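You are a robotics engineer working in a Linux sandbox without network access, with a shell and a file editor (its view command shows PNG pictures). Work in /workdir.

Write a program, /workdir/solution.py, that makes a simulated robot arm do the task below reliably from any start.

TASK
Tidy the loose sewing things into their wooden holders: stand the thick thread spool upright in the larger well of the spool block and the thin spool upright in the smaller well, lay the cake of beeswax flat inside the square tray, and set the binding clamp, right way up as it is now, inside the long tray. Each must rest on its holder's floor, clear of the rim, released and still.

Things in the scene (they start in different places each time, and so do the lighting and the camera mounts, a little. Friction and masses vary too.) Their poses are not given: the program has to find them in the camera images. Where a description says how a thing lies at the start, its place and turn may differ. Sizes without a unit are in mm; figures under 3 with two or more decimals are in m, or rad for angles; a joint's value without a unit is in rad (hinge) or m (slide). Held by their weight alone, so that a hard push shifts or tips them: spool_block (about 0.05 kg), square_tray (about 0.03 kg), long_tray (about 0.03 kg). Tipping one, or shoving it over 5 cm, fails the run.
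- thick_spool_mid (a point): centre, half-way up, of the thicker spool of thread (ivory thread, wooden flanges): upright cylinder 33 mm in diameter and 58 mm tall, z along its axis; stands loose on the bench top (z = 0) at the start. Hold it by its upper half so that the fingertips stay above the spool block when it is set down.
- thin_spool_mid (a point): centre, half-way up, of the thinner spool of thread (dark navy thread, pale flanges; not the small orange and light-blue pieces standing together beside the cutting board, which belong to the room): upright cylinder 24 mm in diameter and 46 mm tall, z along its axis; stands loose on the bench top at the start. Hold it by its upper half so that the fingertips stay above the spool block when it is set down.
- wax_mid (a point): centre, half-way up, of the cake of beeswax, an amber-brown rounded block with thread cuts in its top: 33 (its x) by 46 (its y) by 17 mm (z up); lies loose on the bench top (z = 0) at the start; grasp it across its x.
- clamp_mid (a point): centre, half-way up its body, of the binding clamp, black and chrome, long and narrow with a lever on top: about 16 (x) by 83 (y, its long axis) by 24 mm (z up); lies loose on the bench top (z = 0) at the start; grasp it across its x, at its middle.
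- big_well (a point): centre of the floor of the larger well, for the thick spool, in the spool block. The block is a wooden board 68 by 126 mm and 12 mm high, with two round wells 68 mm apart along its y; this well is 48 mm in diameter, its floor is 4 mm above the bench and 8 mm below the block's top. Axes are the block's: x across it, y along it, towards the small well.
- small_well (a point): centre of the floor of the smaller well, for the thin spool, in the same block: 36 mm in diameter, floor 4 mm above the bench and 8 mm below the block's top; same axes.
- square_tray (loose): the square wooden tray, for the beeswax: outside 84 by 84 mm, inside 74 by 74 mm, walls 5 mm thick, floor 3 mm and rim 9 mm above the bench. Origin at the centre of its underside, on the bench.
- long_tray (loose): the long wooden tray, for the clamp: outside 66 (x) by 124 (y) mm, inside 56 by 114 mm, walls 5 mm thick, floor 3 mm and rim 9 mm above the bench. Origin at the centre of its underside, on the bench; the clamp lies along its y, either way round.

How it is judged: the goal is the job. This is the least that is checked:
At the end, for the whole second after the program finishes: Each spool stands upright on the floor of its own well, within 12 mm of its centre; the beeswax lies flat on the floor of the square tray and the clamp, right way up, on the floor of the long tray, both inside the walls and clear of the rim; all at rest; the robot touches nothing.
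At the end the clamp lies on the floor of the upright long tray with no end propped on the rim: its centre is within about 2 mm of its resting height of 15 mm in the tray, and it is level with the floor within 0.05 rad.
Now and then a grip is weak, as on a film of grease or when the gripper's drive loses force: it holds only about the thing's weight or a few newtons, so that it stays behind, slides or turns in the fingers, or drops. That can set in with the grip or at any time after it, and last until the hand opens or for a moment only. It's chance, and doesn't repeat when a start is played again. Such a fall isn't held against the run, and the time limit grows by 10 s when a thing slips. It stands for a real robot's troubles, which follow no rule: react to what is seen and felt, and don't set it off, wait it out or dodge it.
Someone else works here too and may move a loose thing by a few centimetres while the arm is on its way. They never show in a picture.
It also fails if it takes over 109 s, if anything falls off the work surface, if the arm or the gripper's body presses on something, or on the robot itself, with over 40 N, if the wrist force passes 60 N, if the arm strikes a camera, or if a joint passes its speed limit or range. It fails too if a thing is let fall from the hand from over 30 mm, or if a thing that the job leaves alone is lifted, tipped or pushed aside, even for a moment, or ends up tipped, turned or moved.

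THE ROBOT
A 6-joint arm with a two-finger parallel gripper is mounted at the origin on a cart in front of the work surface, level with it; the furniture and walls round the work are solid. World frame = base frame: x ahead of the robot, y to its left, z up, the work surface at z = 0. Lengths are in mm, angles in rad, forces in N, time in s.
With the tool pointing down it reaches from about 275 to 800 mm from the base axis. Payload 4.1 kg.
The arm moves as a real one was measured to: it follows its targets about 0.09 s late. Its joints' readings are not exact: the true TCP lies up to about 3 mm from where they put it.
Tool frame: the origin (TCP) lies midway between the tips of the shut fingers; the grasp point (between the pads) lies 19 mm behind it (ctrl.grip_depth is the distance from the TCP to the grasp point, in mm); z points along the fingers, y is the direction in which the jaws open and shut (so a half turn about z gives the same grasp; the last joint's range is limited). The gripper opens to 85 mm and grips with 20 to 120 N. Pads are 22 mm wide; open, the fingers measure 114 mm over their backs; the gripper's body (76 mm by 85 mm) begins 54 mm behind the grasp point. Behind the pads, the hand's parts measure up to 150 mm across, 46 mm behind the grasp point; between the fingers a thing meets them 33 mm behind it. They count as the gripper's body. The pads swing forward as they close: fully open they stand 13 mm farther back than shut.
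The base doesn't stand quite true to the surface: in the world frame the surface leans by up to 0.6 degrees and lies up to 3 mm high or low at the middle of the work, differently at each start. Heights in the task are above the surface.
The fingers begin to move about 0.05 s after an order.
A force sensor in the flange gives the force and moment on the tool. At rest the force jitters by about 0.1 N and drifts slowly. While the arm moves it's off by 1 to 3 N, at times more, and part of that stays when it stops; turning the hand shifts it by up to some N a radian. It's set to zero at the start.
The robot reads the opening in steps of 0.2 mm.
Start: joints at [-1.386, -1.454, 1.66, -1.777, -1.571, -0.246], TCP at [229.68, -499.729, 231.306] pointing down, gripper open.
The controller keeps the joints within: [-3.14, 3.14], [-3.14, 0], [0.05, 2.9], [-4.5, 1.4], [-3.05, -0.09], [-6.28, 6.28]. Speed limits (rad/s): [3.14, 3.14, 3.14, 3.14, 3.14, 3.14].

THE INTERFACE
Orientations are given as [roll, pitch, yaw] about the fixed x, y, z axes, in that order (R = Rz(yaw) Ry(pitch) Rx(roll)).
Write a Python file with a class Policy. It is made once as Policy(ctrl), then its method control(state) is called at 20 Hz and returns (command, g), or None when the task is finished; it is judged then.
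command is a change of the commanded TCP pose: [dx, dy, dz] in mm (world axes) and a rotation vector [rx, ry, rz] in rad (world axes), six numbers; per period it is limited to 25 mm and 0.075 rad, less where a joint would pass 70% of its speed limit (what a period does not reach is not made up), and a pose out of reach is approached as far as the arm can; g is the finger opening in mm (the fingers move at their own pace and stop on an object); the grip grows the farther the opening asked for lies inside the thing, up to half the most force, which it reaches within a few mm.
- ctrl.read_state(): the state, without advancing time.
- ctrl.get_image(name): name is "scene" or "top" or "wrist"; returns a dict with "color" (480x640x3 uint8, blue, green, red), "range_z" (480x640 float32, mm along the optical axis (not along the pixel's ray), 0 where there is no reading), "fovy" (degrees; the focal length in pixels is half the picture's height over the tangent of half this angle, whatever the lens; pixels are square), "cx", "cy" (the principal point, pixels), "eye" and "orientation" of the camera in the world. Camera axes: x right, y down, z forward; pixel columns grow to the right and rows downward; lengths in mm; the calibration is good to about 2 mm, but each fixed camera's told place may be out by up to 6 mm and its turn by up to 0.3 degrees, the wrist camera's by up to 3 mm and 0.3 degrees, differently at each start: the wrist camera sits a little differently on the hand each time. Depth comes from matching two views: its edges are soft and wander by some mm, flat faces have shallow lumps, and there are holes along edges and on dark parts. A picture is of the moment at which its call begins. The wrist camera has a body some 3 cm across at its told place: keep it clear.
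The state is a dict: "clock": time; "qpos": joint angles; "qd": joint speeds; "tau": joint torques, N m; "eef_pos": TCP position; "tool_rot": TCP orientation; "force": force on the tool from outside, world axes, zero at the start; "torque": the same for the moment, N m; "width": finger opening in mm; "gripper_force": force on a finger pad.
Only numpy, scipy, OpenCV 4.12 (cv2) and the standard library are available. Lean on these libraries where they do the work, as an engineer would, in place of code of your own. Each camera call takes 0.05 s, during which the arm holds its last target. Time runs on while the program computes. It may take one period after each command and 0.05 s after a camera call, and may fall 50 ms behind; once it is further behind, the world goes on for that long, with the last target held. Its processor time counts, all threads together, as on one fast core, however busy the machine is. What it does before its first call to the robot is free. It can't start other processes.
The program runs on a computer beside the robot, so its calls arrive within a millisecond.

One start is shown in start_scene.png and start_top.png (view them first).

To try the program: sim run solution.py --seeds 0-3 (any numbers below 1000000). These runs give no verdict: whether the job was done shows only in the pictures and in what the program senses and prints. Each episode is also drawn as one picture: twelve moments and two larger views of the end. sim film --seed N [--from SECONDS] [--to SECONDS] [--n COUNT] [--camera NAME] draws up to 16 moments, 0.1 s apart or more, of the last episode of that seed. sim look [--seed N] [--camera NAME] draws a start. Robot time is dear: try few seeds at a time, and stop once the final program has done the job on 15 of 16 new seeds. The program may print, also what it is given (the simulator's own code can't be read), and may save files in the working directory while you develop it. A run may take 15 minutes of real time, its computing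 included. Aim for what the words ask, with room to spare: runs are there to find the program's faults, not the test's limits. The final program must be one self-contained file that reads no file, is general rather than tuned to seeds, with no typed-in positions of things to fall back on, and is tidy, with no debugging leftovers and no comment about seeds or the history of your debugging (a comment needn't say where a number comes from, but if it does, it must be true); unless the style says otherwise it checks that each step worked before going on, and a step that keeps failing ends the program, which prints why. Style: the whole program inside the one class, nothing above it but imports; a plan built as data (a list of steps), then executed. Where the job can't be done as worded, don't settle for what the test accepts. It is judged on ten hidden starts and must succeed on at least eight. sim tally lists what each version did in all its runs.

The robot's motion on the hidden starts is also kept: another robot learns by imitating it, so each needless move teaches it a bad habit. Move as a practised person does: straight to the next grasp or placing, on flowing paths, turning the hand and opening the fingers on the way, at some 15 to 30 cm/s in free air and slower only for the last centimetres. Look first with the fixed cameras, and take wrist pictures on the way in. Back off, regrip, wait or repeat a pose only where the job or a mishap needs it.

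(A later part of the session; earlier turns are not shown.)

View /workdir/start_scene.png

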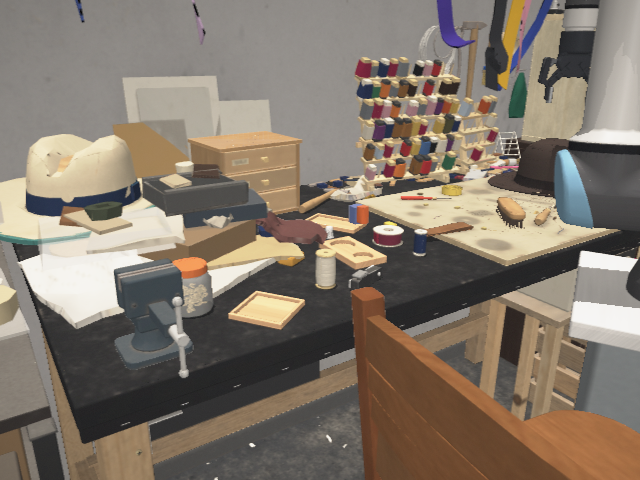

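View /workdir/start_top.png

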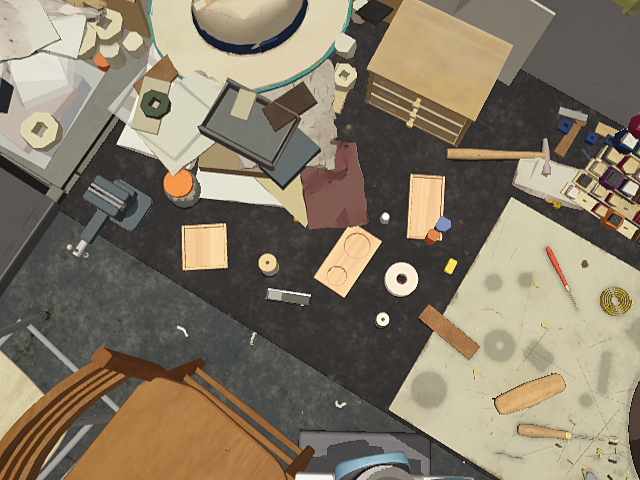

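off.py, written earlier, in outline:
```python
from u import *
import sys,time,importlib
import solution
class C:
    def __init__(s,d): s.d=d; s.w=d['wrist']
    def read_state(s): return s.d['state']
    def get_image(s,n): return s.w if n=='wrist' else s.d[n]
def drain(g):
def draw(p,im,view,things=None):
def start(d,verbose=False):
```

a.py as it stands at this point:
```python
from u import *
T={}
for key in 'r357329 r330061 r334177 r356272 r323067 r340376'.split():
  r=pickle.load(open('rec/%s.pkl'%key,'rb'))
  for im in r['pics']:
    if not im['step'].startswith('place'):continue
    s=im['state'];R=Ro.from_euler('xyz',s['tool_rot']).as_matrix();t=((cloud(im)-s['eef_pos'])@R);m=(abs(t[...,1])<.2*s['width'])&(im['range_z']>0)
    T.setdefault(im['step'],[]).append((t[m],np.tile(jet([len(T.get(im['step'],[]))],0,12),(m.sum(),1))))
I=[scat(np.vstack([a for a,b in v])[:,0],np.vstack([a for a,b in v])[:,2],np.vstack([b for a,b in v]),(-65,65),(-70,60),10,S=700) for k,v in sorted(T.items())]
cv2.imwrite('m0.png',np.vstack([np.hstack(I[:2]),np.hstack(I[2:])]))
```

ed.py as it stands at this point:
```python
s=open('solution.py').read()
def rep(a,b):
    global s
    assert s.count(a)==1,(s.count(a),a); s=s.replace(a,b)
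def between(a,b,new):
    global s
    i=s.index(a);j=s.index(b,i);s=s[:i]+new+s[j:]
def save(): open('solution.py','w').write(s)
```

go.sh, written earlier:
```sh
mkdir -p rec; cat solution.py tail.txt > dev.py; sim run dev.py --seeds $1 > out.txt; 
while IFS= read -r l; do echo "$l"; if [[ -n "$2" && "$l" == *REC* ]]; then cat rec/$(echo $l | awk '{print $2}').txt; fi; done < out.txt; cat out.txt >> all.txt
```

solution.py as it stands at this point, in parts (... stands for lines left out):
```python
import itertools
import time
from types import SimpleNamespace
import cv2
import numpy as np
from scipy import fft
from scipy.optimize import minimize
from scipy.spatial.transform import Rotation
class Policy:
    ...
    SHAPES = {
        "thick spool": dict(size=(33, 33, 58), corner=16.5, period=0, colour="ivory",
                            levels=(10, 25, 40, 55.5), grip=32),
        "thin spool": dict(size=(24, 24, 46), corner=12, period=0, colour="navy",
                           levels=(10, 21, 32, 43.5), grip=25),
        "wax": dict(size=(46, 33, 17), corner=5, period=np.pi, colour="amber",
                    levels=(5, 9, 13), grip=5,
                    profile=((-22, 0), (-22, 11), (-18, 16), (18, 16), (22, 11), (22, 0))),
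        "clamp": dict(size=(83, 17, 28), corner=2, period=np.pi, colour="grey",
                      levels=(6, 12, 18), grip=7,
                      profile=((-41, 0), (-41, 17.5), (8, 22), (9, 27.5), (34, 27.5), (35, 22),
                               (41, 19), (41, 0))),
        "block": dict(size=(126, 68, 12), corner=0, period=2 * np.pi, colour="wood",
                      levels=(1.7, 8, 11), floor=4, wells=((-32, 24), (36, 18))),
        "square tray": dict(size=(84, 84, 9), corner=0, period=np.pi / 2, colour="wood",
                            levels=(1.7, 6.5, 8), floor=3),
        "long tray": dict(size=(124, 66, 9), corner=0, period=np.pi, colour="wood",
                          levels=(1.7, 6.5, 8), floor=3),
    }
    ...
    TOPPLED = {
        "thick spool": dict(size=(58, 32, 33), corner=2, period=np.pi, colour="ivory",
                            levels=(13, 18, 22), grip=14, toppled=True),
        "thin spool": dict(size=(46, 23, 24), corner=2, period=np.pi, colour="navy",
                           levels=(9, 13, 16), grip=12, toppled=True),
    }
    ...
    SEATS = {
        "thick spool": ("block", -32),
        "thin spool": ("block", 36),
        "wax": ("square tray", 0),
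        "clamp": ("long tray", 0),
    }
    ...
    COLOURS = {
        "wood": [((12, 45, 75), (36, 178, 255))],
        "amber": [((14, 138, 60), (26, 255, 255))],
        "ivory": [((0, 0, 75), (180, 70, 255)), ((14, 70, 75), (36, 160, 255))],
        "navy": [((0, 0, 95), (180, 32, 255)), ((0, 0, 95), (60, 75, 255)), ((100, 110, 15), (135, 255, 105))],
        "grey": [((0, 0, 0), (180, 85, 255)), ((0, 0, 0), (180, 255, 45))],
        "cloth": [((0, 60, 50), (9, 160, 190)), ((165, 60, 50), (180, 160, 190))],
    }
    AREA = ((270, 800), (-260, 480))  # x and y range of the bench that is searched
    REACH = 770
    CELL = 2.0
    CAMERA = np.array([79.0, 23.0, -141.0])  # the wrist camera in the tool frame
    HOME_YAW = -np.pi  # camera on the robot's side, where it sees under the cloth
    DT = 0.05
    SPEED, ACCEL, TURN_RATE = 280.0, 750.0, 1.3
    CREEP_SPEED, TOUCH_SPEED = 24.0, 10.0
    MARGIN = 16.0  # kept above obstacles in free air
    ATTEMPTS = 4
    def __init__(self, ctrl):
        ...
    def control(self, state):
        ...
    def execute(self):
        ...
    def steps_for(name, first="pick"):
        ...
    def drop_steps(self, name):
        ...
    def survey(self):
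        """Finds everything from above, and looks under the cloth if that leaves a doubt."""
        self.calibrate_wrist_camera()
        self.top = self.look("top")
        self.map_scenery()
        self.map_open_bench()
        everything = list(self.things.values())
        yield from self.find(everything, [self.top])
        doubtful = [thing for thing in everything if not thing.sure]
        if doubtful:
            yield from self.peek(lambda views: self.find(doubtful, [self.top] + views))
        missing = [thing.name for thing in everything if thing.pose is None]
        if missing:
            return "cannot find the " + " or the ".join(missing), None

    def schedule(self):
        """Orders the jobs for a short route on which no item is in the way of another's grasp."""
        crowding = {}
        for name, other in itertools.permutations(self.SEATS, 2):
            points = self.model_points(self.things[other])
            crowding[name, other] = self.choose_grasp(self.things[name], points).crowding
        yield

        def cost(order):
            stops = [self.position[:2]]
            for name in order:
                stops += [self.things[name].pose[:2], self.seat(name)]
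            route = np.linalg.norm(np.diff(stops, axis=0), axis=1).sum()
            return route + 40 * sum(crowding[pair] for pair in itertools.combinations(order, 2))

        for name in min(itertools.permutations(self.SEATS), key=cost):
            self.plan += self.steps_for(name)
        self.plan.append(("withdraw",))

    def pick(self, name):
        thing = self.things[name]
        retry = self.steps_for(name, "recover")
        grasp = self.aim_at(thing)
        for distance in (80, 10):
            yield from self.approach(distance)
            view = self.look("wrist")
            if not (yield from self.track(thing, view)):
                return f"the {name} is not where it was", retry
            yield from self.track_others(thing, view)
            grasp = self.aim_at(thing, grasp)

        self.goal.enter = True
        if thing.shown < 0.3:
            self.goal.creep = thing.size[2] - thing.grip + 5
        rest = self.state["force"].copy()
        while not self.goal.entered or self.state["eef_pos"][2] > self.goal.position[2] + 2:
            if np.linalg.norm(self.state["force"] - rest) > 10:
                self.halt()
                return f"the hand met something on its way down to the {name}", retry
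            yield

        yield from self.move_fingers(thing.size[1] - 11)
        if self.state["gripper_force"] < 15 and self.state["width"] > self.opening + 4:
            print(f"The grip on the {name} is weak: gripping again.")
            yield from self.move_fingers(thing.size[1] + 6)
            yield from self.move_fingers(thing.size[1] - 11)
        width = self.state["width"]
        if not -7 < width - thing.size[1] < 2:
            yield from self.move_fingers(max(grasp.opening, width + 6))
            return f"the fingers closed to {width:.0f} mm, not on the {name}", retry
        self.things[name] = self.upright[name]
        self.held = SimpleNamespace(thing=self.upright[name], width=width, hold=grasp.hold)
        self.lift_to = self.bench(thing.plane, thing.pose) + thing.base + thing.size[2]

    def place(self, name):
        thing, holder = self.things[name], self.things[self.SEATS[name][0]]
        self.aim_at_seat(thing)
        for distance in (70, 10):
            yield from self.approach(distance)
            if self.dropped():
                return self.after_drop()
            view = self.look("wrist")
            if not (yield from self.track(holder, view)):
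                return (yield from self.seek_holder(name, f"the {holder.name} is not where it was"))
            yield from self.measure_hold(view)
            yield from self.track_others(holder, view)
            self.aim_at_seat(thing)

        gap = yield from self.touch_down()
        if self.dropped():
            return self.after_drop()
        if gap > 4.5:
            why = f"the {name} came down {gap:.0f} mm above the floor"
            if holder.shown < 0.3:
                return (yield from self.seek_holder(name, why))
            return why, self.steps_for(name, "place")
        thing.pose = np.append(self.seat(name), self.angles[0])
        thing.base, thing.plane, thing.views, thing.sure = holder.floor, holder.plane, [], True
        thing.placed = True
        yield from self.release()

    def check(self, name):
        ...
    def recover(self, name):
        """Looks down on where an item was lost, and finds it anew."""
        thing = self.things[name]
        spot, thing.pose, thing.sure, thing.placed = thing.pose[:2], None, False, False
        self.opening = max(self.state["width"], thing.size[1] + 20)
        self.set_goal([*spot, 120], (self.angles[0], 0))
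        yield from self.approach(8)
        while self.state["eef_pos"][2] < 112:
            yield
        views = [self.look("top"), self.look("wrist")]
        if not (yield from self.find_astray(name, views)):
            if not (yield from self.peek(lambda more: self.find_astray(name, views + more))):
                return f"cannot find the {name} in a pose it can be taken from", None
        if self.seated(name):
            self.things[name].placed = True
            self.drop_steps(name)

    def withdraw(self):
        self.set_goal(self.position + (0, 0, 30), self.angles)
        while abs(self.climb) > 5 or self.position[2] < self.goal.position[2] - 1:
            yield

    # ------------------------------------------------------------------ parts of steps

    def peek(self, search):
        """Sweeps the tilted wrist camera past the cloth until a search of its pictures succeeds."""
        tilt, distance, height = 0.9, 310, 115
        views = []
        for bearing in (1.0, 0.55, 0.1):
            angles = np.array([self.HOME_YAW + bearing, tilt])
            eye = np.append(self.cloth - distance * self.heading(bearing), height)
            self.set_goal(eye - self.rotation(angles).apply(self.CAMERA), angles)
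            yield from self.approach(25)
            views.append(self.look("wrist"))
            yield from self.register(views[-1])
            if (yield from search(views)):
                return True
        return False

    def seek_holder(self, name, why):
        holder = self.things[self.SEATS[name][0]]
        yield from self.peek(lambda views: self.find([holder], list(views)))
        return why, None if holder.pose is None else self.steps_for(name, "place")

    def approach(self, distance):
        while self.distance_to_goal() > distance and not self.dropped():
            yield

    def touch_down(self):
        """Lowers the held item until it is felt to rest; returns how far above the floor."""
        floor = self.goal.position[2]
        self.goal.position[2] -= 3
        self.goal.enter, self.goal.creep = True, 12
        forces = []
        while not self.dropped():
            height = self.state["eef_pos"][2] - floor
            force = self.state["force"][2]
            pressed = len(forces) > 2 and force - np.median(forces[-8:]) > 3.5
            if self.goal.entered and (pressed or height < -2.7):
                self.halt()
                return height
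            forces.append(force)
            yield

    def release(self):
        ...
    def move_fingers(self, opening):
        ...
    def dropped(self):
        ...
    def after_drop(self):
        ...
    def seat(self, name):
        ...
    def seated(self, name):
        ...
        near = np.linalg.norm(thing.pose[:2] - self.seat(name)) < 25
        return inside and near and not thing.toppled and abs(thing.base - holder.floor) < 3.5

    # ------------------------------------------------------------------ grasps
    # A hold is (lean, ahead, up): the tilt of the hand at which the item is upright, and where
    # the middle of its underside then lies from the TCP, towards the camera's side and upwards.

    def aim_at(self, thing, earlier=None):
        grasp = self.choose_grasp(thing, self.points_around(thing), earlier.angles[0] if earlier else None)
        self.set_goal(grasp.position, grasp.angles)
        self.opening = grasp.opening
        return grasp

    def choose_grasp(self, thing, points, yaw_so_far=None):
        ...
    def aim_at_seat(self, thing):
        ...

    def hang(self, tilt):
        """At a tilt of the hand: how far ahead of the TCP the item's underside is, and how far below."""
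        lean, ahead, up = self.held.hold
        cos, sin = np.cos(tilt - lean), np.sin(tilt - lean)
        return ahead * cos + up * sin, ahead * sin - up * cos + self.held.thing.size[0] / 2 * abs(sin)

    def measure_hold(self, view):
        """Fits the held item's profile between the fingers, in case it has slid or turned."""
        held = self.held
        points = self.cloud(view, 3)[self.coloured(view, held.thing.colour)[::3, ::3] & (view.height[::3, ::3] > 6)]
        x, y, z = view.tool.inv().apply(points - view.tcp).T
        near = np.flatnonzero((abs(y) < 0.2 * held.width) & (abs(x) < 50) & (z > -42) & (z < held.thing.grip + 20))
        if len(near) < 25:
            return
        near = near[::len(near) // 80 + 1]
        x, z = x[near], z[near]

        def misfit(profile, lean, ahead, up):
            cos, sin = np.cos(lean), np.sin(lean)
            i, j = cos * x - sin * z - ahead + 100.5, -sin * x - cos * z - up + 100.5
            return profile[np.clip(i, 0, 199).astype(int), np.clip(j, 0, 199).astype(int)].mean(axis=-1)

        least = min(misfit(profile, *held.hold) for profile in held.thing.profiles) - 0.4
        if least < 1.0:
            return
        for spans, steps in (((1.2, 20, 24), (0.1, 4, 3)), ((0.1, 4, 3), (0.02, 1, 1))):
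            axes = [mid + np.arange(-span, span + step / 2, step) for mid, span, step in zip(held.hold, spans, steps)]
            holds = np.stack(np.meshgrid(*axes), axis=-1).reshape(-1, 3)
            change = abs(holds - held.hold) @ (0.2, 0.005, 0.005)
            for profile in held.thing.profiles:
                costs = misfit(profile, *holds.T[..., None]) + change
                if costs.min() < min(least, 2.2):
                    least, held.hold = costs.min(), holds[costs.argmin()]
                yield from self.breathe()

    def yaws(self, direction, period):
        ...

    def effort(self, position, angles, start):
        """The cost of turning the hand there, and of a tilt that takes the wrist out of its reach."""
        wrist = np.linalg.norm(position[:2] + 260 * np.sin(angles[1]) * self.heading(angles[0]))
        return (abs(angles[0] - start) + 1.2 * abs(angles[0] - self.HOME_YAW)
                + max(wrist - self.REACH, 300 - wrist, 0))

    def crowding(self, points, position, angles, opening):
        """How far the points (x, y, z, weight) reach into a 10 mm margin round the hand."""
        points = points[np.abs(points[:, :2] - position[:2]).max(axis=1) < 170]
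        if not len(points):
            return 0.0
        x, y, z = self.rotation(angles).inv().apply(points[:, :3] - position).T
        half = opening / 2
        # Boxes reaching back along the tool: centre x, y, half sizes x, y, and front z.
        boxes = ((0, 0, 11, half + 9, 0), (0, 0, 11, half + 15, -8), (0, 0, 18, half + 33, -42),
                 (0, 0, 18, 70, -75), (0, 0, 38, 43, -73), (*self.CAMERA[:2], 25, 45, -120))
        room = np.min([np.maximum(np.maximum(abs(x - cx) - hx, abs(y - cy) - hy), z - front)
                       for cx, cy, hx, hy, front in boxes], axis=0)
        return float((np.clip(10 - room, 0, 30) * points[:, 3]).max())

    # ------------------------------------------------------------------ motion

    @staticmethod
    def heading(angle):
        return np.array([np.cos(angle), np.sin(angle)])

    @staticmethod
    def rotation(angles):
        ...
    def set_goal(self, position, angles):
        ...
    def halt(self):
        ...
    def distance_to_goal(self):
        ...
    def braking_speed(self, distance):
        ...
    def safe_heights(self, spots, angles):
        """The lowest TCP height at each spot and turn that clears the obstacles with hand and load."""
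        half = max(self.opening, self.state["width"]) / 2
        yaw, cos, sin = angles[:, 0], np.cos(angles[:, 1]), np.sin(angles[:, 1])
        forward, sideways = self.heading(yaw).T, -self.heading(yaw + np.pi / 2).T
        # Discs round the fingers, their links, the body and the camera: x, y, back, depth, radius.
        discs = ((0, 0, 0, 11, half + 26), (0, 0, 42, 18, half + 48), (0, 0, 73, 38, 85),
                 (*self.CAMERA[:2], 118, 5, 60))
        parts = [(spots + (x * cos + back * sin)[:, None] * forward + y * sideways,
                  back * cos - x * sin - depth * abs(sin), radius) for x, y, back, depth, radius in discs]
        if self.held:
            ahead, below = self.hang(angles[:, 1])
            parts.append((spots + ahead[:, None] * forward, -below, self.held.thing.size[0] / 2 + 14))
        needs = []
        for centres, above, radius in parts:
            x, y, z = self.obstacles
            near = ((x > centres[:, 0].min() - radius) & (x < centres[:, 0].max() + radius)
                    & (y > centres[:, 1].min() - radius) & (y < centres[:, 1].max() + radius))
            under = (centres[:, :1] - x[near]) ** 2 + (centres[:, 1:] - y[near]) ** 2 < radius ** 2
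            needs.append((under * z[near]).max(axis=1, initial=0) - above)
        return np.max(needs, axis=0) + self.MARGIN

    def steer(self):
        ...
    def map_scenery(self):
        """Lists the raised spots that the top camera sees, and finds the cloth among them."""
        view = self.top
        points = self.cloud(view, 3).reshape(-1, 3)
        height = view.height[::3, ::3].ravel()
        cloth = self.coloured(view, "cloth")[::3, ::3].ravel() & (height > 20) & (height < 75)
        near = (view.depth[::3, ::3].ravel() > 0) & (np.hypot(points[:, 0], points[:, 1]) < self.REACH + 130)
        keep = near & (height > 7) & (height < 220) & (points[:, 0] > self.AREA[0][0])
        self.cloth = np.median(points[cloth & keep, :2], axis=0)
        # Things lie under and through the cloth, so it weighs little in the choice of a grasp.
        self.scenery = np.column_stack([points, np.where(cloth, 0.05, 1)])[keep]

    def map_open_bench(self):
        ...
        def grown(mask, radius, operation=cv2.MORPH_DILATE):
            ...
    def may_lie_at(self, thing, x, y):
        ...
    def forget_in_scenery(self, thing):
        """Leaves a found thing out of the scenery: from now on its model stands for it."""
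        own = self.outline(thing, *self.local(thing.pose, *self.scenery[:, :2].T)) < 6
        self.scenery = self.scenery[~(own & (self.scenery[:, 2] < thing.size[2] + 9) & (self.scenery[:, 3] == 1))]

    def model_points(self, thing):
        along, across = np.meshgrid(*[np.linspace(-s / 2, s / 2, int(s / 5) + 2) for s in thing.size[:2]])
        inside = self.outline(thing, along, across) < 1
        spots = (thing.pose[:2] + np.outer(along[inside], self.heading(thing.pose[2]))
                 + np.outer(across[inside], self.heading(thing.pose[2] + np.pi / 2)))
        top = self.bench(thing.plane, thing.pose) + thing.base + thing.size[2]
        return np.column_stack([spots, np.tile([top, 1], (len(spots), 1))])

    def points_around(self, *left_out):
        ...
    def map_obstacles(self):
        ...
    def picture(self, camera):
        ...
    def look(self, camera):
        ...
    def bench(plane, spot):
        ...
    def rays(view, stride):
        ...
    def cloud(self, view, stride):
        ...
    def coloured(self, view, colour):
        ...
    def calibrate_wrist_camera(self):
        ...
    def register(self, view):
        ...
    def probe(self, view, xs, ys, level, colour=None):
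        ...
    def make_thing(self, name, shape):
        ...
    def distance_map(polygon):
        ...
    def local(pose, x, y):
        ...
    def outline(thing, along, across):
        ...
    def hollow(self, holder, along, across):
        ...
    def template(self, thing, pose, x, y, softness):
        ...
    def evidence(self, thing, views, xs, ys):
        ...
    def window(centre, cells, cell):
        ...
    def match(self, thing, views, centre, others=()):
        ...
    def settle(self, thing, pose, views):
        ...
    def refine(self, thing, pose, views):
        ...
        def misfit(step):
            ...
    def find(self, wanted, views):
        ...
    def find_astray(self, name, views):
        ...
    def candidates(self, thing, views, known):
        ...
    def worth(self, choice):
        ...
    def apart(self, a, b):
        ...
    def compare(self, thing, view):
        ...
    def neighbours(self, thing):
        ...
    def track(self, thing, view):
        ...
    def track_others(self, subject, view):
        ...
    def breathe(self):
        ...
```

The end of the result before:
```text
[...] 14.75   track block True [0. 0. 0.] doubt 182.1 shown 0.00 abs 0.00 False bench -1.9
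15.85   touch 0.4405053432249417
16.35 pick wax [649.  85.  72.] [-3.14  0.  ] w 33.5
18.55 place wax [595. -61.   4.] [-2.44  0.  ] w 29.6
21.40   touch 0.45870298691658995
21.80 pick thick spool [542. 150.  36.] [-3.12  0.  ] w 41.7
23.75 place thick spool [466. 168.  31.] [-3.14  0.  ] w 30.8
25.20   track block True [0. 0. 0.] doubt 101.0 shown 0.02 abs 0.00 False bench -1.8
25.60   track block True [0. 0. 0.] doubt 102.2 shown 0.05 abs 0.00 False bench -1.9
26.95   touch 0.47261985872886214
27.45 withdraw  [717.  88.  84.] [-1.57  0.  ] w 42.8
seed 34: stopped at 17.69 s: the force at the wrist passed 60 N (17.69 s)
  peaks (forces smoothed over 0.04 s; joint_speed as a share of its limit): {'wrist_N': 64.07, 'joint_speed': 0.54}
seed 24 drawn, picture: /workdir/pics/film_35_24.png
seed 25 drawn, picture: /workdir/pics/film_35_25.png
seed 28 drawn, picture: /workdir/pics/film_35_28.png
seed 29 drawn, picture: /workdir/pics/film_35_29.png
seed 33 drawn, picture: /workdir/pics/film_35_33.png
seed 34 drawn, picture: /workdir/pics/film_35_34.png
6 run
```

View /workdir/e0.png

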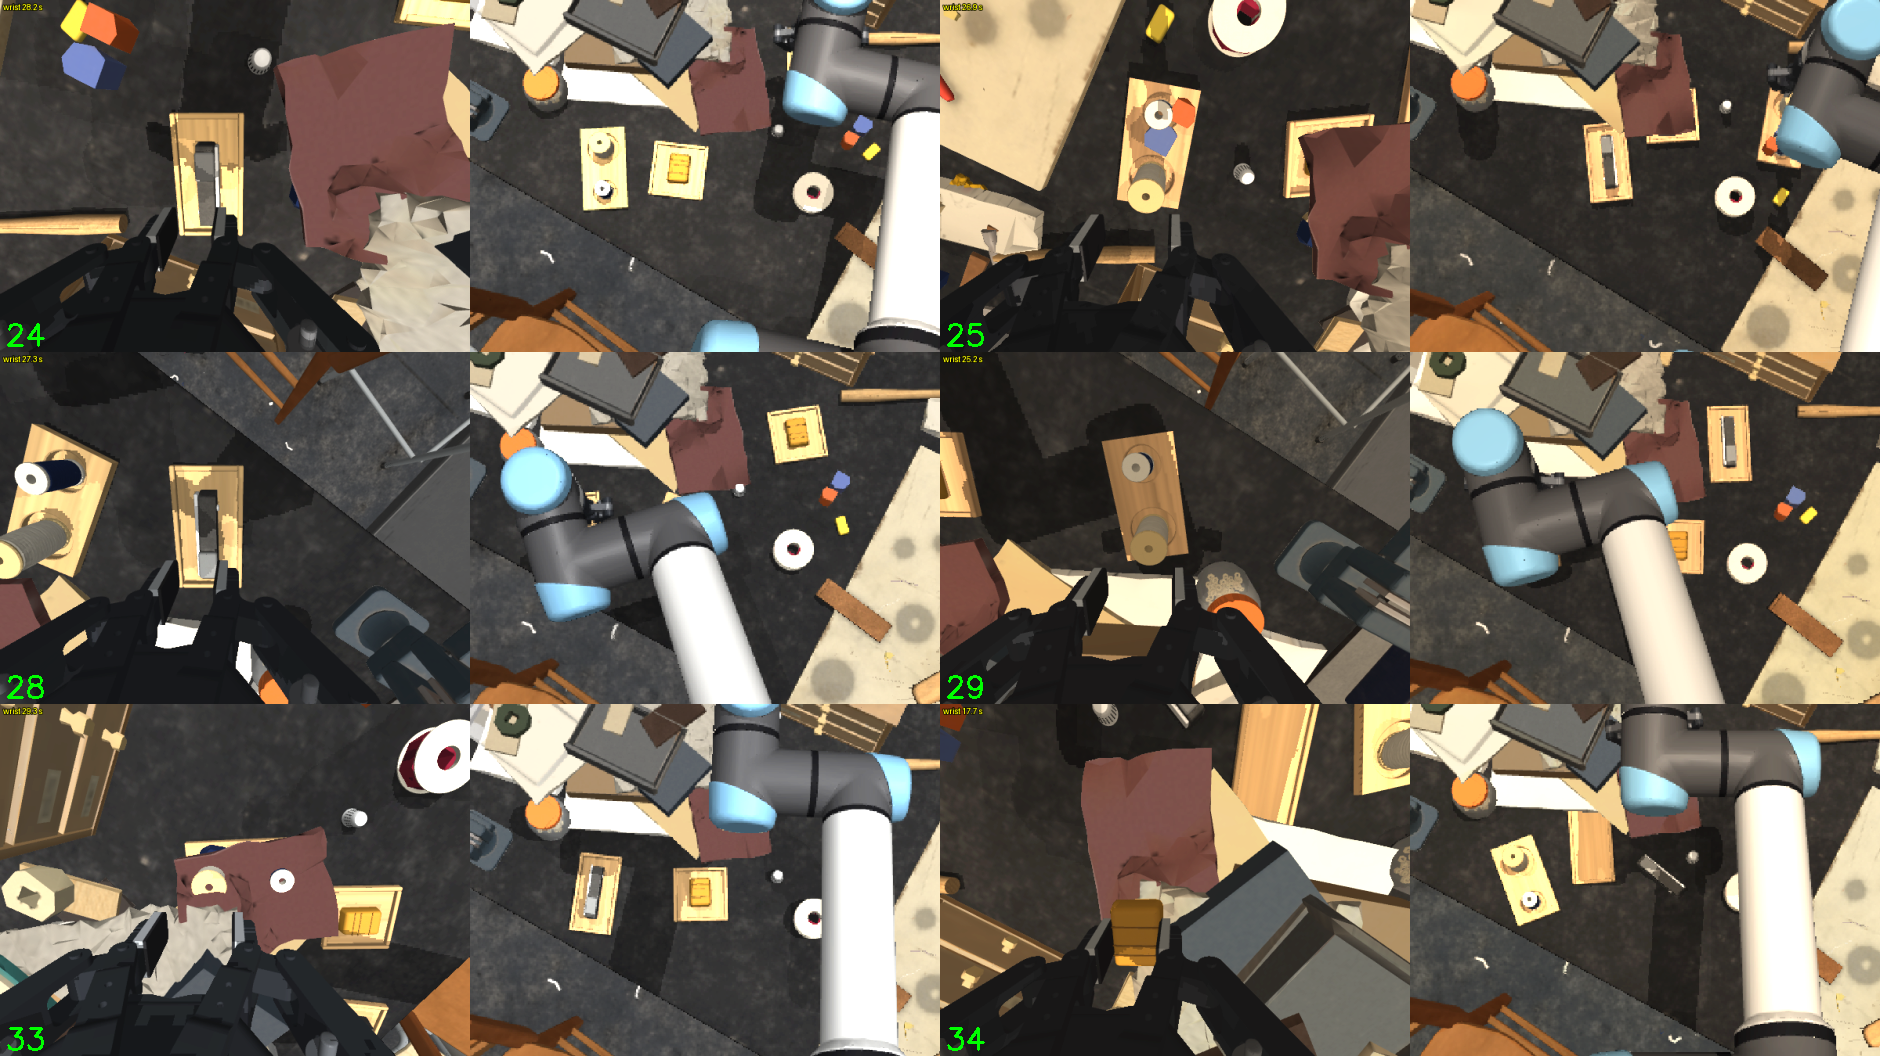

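```bash
cd /workdir; sim film --seed 34 --from 16.9 --to 17.7 --n 4 --camera scene; cat > a.py <<'E'
from off import *
d=load(13);c,p=start(d);c.w=d['w'][1];drain(p.register(p.look('wrist')))
P=p.cloud(p.top,1);m=p.top.depth>0
o=np.argsort(P[m][:,2]);Q=P[m][o]
A=scat(Q[:,1],Q[:,0],jet(Q[:,2],0,180),(400,0),(880,480),50,r=4)
B=scat(Q[:,1],Q[:,0],d['top']['color'][m][o],(400,0),(880,480),50,r=4)
A[-40:-25]=jet(np.linspace(0,180,900),0,180)
W=[]
for im in d['w'][1:5]:
    R=cloud(im);k=(im['range_z']>190)&(R[...,0]>580)&(R[...,2]>-3);W.append(np.c_[R[k],im['color'][k]])
W=np.vstack(W);W=W[np.argsort(-W[:,0])];W=W[W[:,0]<790]
C=scat(W[:,1],W[:,2],W[:,3:],(400,0),(300,-100),50,r=3)
W=W[np.argsort(-W[:,1])];W=W[(W[:,1]<260)&(W[:,1]>30)]
D=scat(W[:,0],W[:,2],W[:,3:],(480,880),(300,-100),50,r=3)
cv2.imwrite('m0.png',np.vstack([np.hstack([A,B]),np.hstack([C,D])[200:750]]))
E
python3 a.py; ls -t pics | head -2
```

View /workdir/m0.png

```text
picture: /workdir/pics/part_0_34.png
part_0_34.png
film_35_34.png
```

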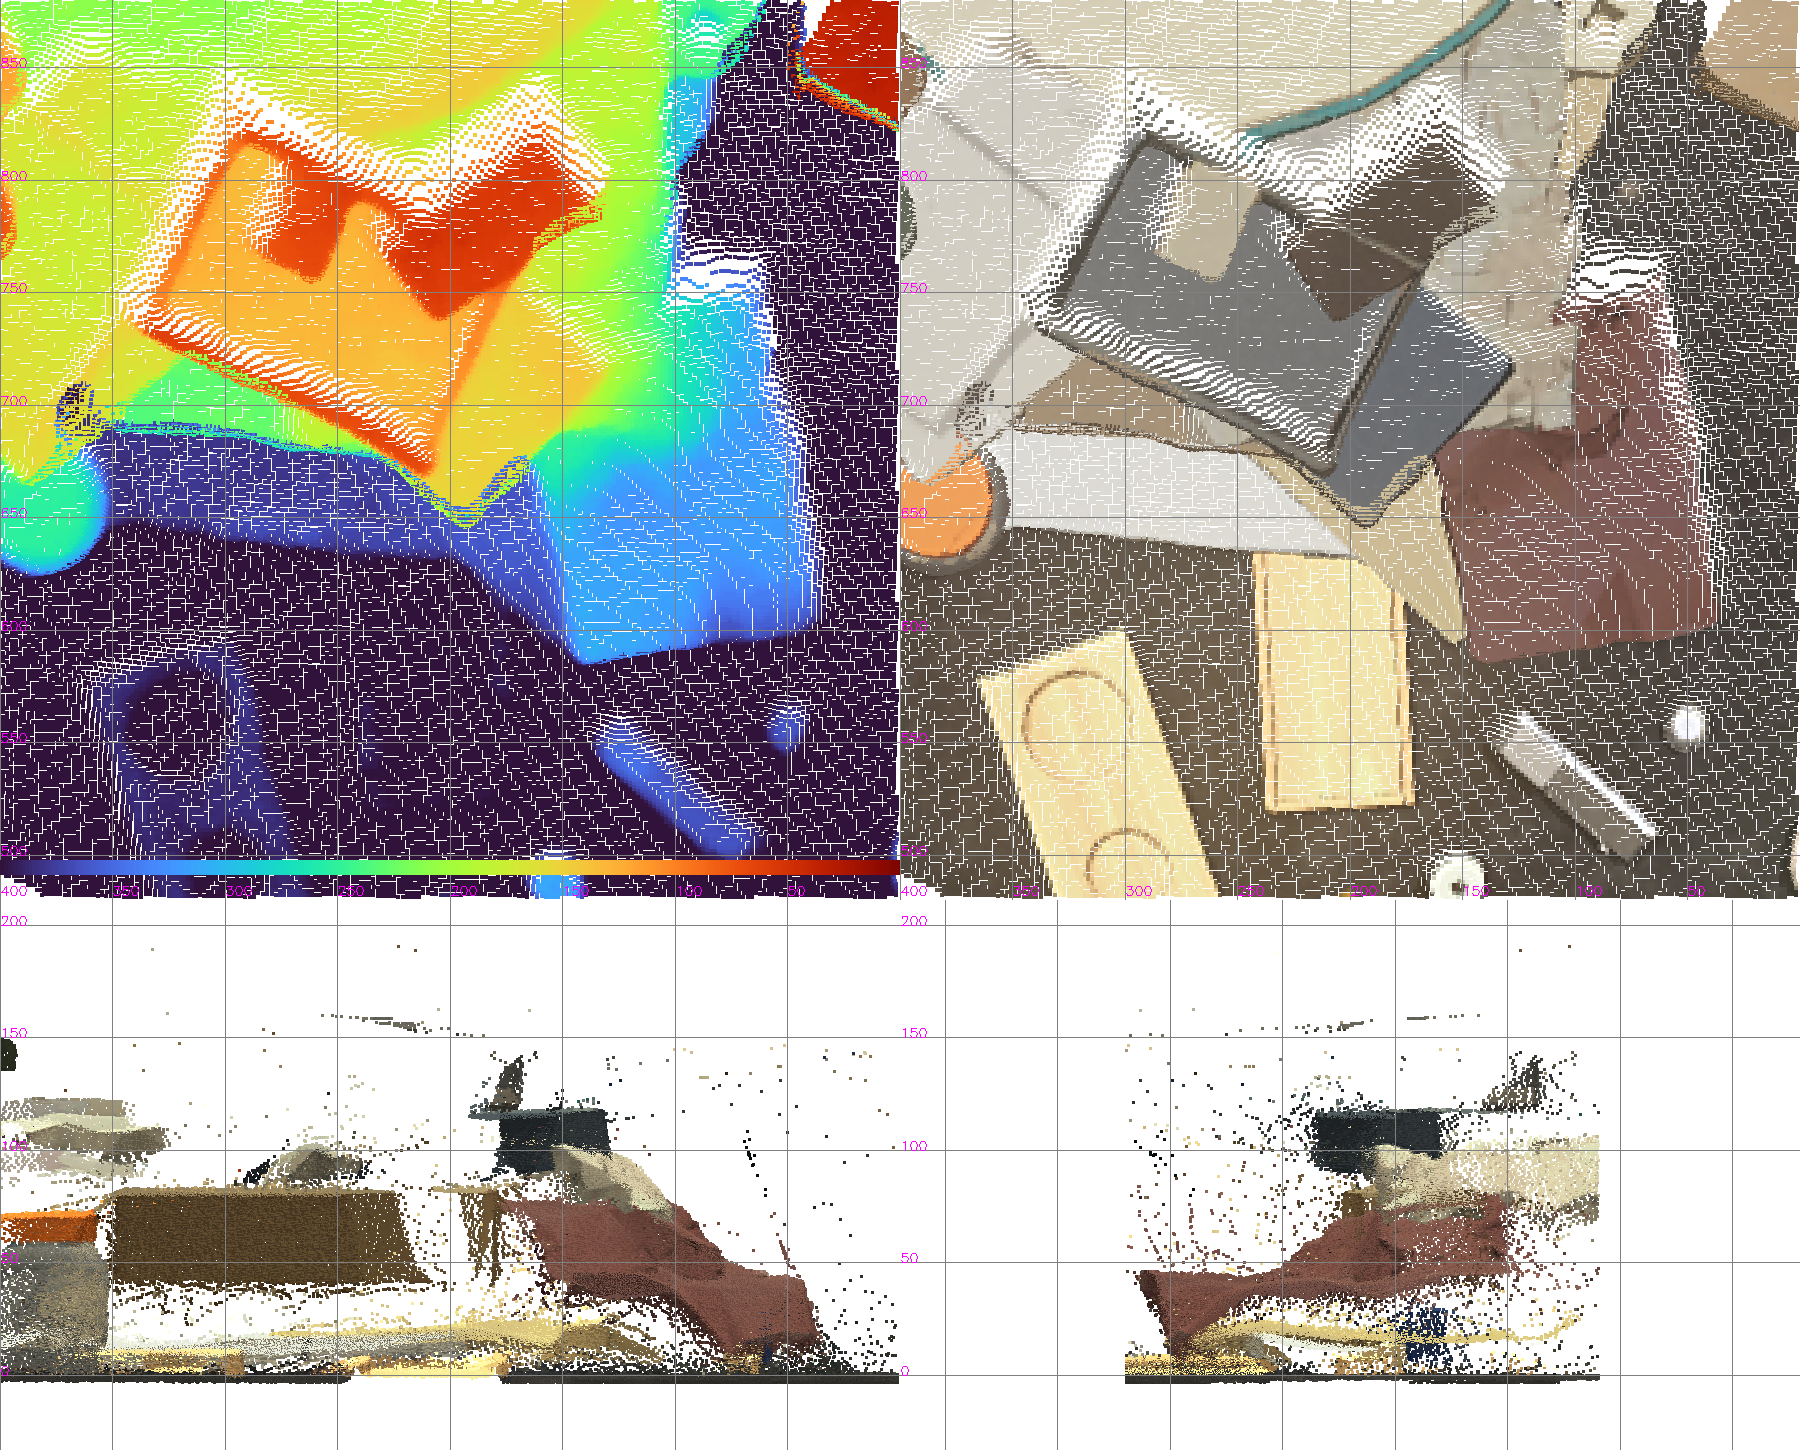

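```bash
cd /workdir; python3 - <<'E'
from ed import *
rep('''        grasp = self.aim_at(thing)
        for distance in (80, 10):''','''        grasp = self.aim_at(thing, 0, self.angles[0])
        grasp = self.aim_at(thing, (yield from self.choose_lean(thing)), self.angles[0])
        for distance in (80, 10):''')
rep("grasp = self.aim_at(thing, grasp)","grasp = self.aim_at(thing, grasp.hold[0], grasp.angles[0])")
rep('''            crowding[name, other] = self.choose_grasp(self.things[name], points).crowding
        yield
''','''            crowding[name, other] = self.choose_grasp(self.things[name], points, 0, self.HOME_YAW).crowding
            yield from self.breathe()
''')
rep('''        self.aim_at_seat(thing)
        for distance in (70, 10):''','''        self.aim_at_seat()
        for distance in (70, 10):''')
rep('''            self.aim_at_seat(thing)

        gap = yield from self.touch_down()''','''            landing = self.aim_at_seat()

        gap = yield from self.touch_down(150 if landing.tight > 9 else 12)''')
rep("thing.pose = np.append(self.seat(name), self.angles[0])","thing.pose = np.append(landing.spot, self.angles[0])")
rep('''    def touch_down(self):''','''    def touch_down(self, creep):''')
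rep("self.goal.creep = True, 12","self.goal.creep = True, creep")
between('    def aim_at(self','    def measure_hold','''    def aim_at(self, thing, lean, yaw):
        grasp = self.choose_grasp(thing, self.points_around(thing), lean, yaw)
        self.set_goal(grasp.position, grasp.angles)
        self.opening = grasp.opening
        return grasp

    def aim_at_seat(self):
        landing = self.choose_landing(self.held.thing, self.held.hold, self.angles[0])
        self.set_goal(landing.position, landing.angles)
        return landing

    def choose_lean(self, thing):
        """No lean, unless the item or its seat is so near the stack that the hand must lean away."""
        costs = {}
        for lean in (0, 0.3, 0.55):
            grasp = self.choose_grasp(thing, self.points_around(thing), lean, self.angles[0])
            yield from self.breathe()
            landing = self.choose_landing(self.upright[thing.name], grasp.hold, grasp.angles[0])
            yield from self.breathe()
            costs[lean] = grasp.cost + landing.cost + 15 * lean
            if thing.toppled or max(grasp.tight, landing.tight) < 3:
                break
        return min(costs, key=costs.get)

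    def choose_grasp(self, thing, points, lean, start):
        """The turn of the hand and the opening that leave the most room for the least turning."""
        grip = max(thing.grip, 4.5 + 11 * np.sin(lean))
        holds = {lean: (lean, 0, -grip)}
        if thing.toppled:
            # Taken at a slant, a quarter turn to the opposite slant stands the spool up.
            grip = thing.grip
            holds = {-side * np.pi / 4: (side * np.pi / 4, side * (thing.size[2] / 2 - grip), -thing.size[0] / 2)
                     for side in (1, -1)}
        spot = thing.pose[:2]
        position = np.append(spot, self.bench(thing.plane, spot) + thing.base + grip)
        options = []
        for yaw, (tilt, hold) in itertools.product(self.yaws(thing.pose[2], thing.period), holds.items()):
            for play in (20, 14, 9):
                opening = thing.size[1] + play
                crowding, tight = self.crowding(points, position, (yaw, tilt), opening, thing)
                cost = crowding + 0.3 * (20 - play) + self.effort(position, (yaw, tilt), start)
                options.append(SimpleNamespace(cost=cost + 2 * (hold[0] < 0), crowding=crowding, tight=tight,
                                               position=position, angles=(yaw, tilt), opening=opening,
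                                               hold=np.array(hold, float)))
                if crowding == 0:
                    break
        return min(options, key=lambda option: option.cost)

    def choose_landing(self, thing, hold, start):
        """Where the hand sets the item down: level, as far as that keeps the fingertips off the floor."""
        holder = self.things[self.SEATS[thing.name][0]]
        seat = self.seat(thing.name)
        for tilt in np.linspace(np.clip(hold[0], -0.9, 0.9), 0, 10):
            ahead, below = self.hang(thing, hold, tilt)
            if below - 11 * abs(np.sin(tilt)) > 3:
                break
        height = self.bench(holder.plane, seat) + holder.floor + below
        points = self.points_around(thing, holder)
        options = []
        for yaw in self.yaws(holder.pose[2], holder.period if thing.period else 0):
            for shift in (0,) if holder.wells else (0, 9):
                spot = seat + shift * self.heading(yaw)
                position = np.append(spot - ahead * self.heading(yaw), height)
                crowding, tight = self.crowding(points, position, (yaw, tilt), thing.size[1] + 10, thing)
                cost = crowding + shift + self.effort(position, (yaw, tilt), start) + 2 * abs(yaw - self.HOME_YAW)
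                options.append(SimpleNamespace(cost=cost, tight=tight, spot=spot, position=position,
                                               angles=(yaw, tilt)))
                if tight == 0:
                    break
        return min(options, key=lambda option: option.cost)

    @staticmethod
    def hang(thing, hold, tilt):
        """At a tilt of the hand: how far ahead of the TCP the item's underside is, and how far below."""
        lean, ahead, up = hold
        cos, sin = np.cos(tilt - lean), np.sin(tilt - lean)
        return ahead * cos + up * sin, ahead * sin - up * cos + thing.size[0] / 2 * abs(sin)

''')
rep("self.hang(angles[:, 1])","self.hang(self.held.thing, self.held.hold, angles[:, 1])")
between('    def crowding(','    # ------------------------------------------------------------------ motion','''    def crowding(self, points, position, angles, opening, thing):
        """How far obstacles reach into a 12 mm margin round the hand: weighted, and for the stacks alone."""
        points = points[np.abs(points[:, :2] - position[:2]).max(axis=1) < 110 + 150 * max(abs(angles[1]), 0.2)]
        stacks = points[points[:, 3] == self.STACK]
        if angles[1]:
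            # A tilted hand comes straight down, so it also passes the stacks' tops with its fingers.
            points = np.vstack([points] + [stacks - (0, 0, drop, 0) for drop in (35, 70, 100)])
        x, y, z = cv2.transform((points[:, None, :3] - position), self.rotation(angles).as_matrix().T)[:, 0].T \\
            if len(points) else np.zeros((3, 0))
        half = opening / 2
        # Boxes reaching back along the tool: centre x, y, half sizes x, y, and front z.
        boxes = ((0, 0, 11, half + 9, 0), (0, 0, 11, half + 15, -8), (0, 0, 18, half + 33, -42),
                 (0, 0, 18, 70, -75), (0, 0, 38, 43, -73), (*self.CAMERA[:2], 25, 45, -120))
        room = np.min([np.maximum(np.maximum(abs(x - cx) - hx, abs(y - cy) - hy), z - front)
                       for cx, cy, hx, hy, front in boxes], axis=0)
        reach = np.array([12 - room[points[:, 3] == kind].min(initial=12) for kind in range(len(self.WEIGHTS))])
        beside = self.outline(thing, *self.local((*position[:2], angles[0]), *stacks[:, :2].T))
        reach[self.STACK] = max(reach[self.STACK], 12 - beside.min(initial=12))
        return float(reach @ self.WEIGHTS), reach[self.STACK]

''')
rep('''        x, y, z = cv2.transform((points[:, None, :3] - position), self.rotation(angles).as_matrix().T)[:, 0].T \\
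            if len(points) else np.zeros((3, 0))
''','''        x, y, z = np.einsum("ij,jk->ki", points[:, :3] - position, self.rotation(angles).as_matrix())
''')
rep('''    AREA = (''','''    # Kinds of obstacle, and how much each counts in the choice of a grasp. Things lie under
    # and through the cloth, which does not resist the hand; the stacks behind it do.
    CLOTH, LOW, TALL, STACK = range(4)
    WEIGHTS = np.array([0.03, 1, 1, 3])
    AREA = (''')
rep('''        # Things lie under and through the cloth, so it weighs little in the choice of a grasp.
        self.scenery = np.column_stack([points, np.where(cloth, 0.05, 1)])[keep]
''','''        kinds = np.select([cloth, height < 35, height < 108], [self.CLOTH, self.LOW, self.TALL], self.STACK)
        self.scenery = np.column_stack([points, kinds])[keep]
''')
rep('''        self.scenery = self.scenery[~(own & (self.scenery[:, 2] < thing.size[2] + 9) & (self.scenery[:, 3] == 1))]''',
'''        own &= (self.scenery[:, 2] < thing.size[2] + 9) & (self.scenery[:, 3] != self.CLOTH)
        self.scenery = self.scenery[~own]''')
rep("np.tile([top, 1], (len(spots), 1))","np.tile([top, self.LOW if top < 35 else self.TALL], (len(spots), 1))")
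rep("    def peek(self, search):","    def peek(self, search, for_holder):")
rep('''        for bearing in (1.0, 0.55, 0.1):''','''        # Items show from the cloth's front edge; holders may reach far in and show from its side.
        for bearing in (1.0, 0.55, 0.1) if for_holder else (0.15, -0.25, 0.55):''')
rep("self.find(doubtful, [self.top] + views))","self.find(doubtful, [self.top] + views),\n                                 any(thing.floor for thing in doubtful))")
rep("self.find_astray(name, views + more)))","self.find_astray(name, views + more), False))")
rep("self.find([holder], list(views)))","self.find([holder], list(views)), True)")
save()
s=open('tail.txt').read()
s=s.replace("    def touch_down(s):\n        g = yield from Base.touch_down(s);","""    def choose_lean(s, t):
        l = yield from Base.choose_lean(s, t)
        if l: s.say('  LEAN', l); print('LEAN', t.name, l)
        return l
    def touch_down(s, c):
        print('' if c < 20 else 'CREEP %s %s\\n' % (s.goal.position, s.goal.angles), end='')
        g = yield from Base.touch_down(s, c);""")
open('tail.txt','w').write(s)
E
cat > a.py <<'E'
from off import *
d=load(13);c,p=start(d);c.w=d['w'][1];v=p.look('wrist');drain(p.register(v));drain(p.find([p.things['square tray']],[p.top,v]))
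p.angles[:]=-np.pi,0
def show(n):
    t=p.things[n];t0=time.process_time();l=drain(p.choose_lean(t));g=p.choose_grasp(t,p.points_around(t),l,-np.pi);a=p.choose_landing(t,g.hold,g.angles[0])
    print(n,p.seat(n),'lean',l,'grasp',np.round(g.angles,2).tolist(),'%.0f'%g.tight,'land',a.position,np.round(a.angles,2).tolist(),'tight %.1f'%a.tight,'t %.3f'%(time.process_time()-t0))
for n in p.SEATS:show(n)
for xy in((600,180),(590,200),(610,150),(685,86),(600,300)):
    p.things['block'].pose[:]=*xy,np.pi;show('thick spool')
for xy in((610,180),(620,170),(690,90),(700,100)):
    p.things['long tray'].pose[:]=*xy,0;show('clamp');p.things['square tray'].pose[:]=*xy,0;show('wax');p.things['square tray'].pose[:]=500,400,0
E
python3 a.py; bash go.sh 34,27 v | cut -c1-300 | grep -vE "track .* True .*True|^[0-9.]+ (check|schedule|survey)"
```

```text
thick spool [558.8 321.6] lean 0 grasp [-3.14, 0.0] 0 land [558.8 321.6  31.2] [-3.14, 0.0] tight 0.0 t 0.059
thin spool [494.5 299.6] lean 0 grasp [-3.67, 0.0] 0 land [494.5 299.6  24.2] [-3.14, 0.0] tight 0.0 t 0.063
wax [710.8 109.4] lean 0.55 grasp [-2.59, 0.55] 0 land [711.8 100.4  11.4] [-1.46, 0.55] tight 3.2 t 0.042
clamp [582.8 208.4] lean 0 grasp [-2.27, 0.0] 0 land [582.8 208.4   5.4] [-3.08, 0.0] tight 0.0 t 0.009
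thick spool [632. 180.] lean 0.3 grasp [-3.14, 0.3] 0 land [632.  180.   31.5] [-3.14, 0.3] tight 8.4 t 0.150
thick spool [622. 200.] lean 0.3 grasp [-3.14, 0.3] 0 land [622.  200.   31.5] [-3.4, 0.3] tight 1.5 t 0.102
thick spool [642. 150.] lean 0.3 grasp [-3.14, 0.3] 0 land [642.  150.   31.6] [-2.36, 0.3] tight 0.0 t 0.103
thick spool [717.  86.] lean 0.3 grasp [-3.14, 0.3] 0 land [717.   86.   31.7] [-2.09, 0.3] tight 0.0 t 0.105
thick spool [632. 300.] lean 0 grasp [-3.14, 0.0] 0 land [632.  300.   31.2] [-3.14, 0.0] tight 0.0 t 0.057
clamp [610. 180.] lean 0.3 grasp [-2.27, 0.3] 0 land [601.  180.    6.2] [-3.14, 0.3] tight 4.6 t 0.022
wax [610. 180.] lean 0 grasp [-2.59, 0.0] 0 land [601.  180.    5.9] [-3.14, 0.0] tight 2.8 t 0.017
clamp [620. 170.] lean 0.3 grasp [-2.27, 0.3] 0 land [611.  170.    6.3] [-3.14, 0.3] tight 3.4 t 0.022
wax [620. 170.] lean 0.3 grasp [-2.59, 0.3] 0 land [611.  170.    8.7] [-3.14, 0.3] tight 0.0 t 0.028
clamp [690.  90.] lean 0.3 grasp [-2.27, 0.3] 0 land [681.   90.    6.5] [-3.14, 0.3] tight 2.3 t 0.016
wax [690.  90.] lean 0 grasp [-2.59, 0.0] 0 land [690.   81.    6.1] [-1.57, 0.0] tight 0.0 t 0.017
clamp [700. 100.] lean 0.55 grasp [-2.27, 0.55] 0 land [691. 100.   9.] [-3.14, 0.55] tight 4.0 t 0.023
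wax [700. 100.] lean 0.3 grasp [-2.59, 0.3] 0 land [700.   91.    8.9] [-1.57, 0.3] tight 0.0 t 0.028
seed 34: ran (26.1 s)
  peaks (forces smoothed over 0.04 s; joint_speed as a share of its limit): {'wrist_N': 13.21, 'joint_speed': 0.54}
  printed:
    LEAN wax 0.3
    All four things are in their holders.
    REC r349925
0.85   find [('thick spool', [448.9, 70.3, 0.0], True), ('thin spool', [483.8, 146.5, 0.0], True), ('wax', [455.7, 195.8, 0.6], True), ('clamp', [524.5, 96.2, 0.8], True), ('block', [525.8, 305.6, 3.5], True), ('square tray', None, False), ('long tray', [580.8, 202.7, 0.1], True)]
3.30   find [('square tray', [710.6, 108.5, 0.1], True)]
3.35 pick thick spool [586. -51.  89.] [-2.14  0.9 ] w 85.0
5.85 place thick spool [455.  75.  30.] [-3.14  0.  ] w 30.8
8.45   touch 0.3390438365645423
8.95 pick thin spool [560. 323.  80.] [-3.14  0.  ] w 42.8
11.05 place thin spool [488. 153.  23.] [-3.67  0.  ] w 21.4
13.15   touch 0.09316743026827012
13.65 pick wax [496. 301.  71.] [-3.14  0.  ] w 33.5
13.75   LEAN 0.3
15.50 place wax [461. 204.   6.] [-2.58  0.3 ] w 28.9
16.55   track square tray True [0. 0. 0.] doubt 102.5 shown 0.00 abs 0.00 False bench -2.3
16.95   track square tray True [0. 0. 0.] doubt 87.2 shown 0.01 abs 0.00 False bench -2.2
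17.05   OTHER clamp [ 4.4 -2.5  0.1]
18.45   touch 0.4288534798898773
18.85   track wax True [0. 0. 0.] doubt 104.9 shown 0.00 abs 0.00 False bench -2.1
18.85 pick clamp [712. 100.  37.] [-1.44  0.3 ] w 41.0
21.40 place clamp [532. 103.   5.] [-2.27  0.  ] w 14.3
23.75   touch 0.3232331505165753
24.25 withdraw  [585. 210.  52.] [-3.08  0.  ] w 26.4
seed 27: ran (24.95 s)
  peaks (forces smoothed over 0.04 s; joint_speed as a share of its limit): {'wrist_N': 8.59, 'joint_speed': 0.51}; upsets: ['thick_spool was moved 32 mm at 2.4 s']
  printed:
    All four things are in their holders.
    REC r325977
0.80   find [('thick spool', [544.8, 33.0, 0.0], True), ('thin spool', [614.5, -57.6, 0.0], True), ('wax', [449.3, 159.2, 0.7], True), ('clamp', [446.8, 73.8, 1.6], True), ('block', [573.0, 173.0, 3.0], True), ('square tray', [554.3, 299.3, 1.5], True), ('long tray', [675.6, 45.1, 3.1], True)]
0.85 pick thick spool [ 230. -500.  231.] [-1.14  0.  ] w 85.0
3.15   track thick spool True [-2.6  2.8  0. ] doubt 82.4 shown 0.18 abs 0.08 False bench 0.1
4.80 place thick spool [515.  54.  32.] [-3.14  0.  ] w 30.8
7.10   touch 0.5626654564022715
7.60 pick clamp [601. 170.  83.] [-2.62  0.  ] w 42.8
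9.85 place clamp [447.  77.   7.] [-1.57  0.  ] w 14.5
11.25   track long tray True [0.  0.7 0. ] doubt 20.1 shown 0.23 abs 0.00 False bench 0.8
11.75   track long tray True [-0.9 -0.   0.2] doubt 82.0 shown 0.07 abs 0.00 False bench 1.1
13.00   touch 0.41613580849688425
13.50   track clamp True [0. 0. 0.] doubt 69.8 shown 0.07 abs 0.00 False bench 1.3
13.50 pick thin spool [672.  49.  55.] [-3.23  0.  ] w 26.5
15.65 place thin spool [614. -56.  25.] [-2.36  0.  ] w 21.4
18.20   touch 0.19607452264980552
18.70 pick wax [535. 183.  74.] [-3.14  0.  ] w 33.5
20.60 place wax [446. 162.   5.] [-2.44  0.  ] w 29.9
22.70   touch 0.3558576562868492
23.10 withdraw  [551. 303.  38.] [-3.22  0.  ] w 42.0
seed 27 drawn, picture: /workdir/pics/film_37_27.png
seed 34 drawn, picture: /workdir/pics/film_37_34.png
2 run
```

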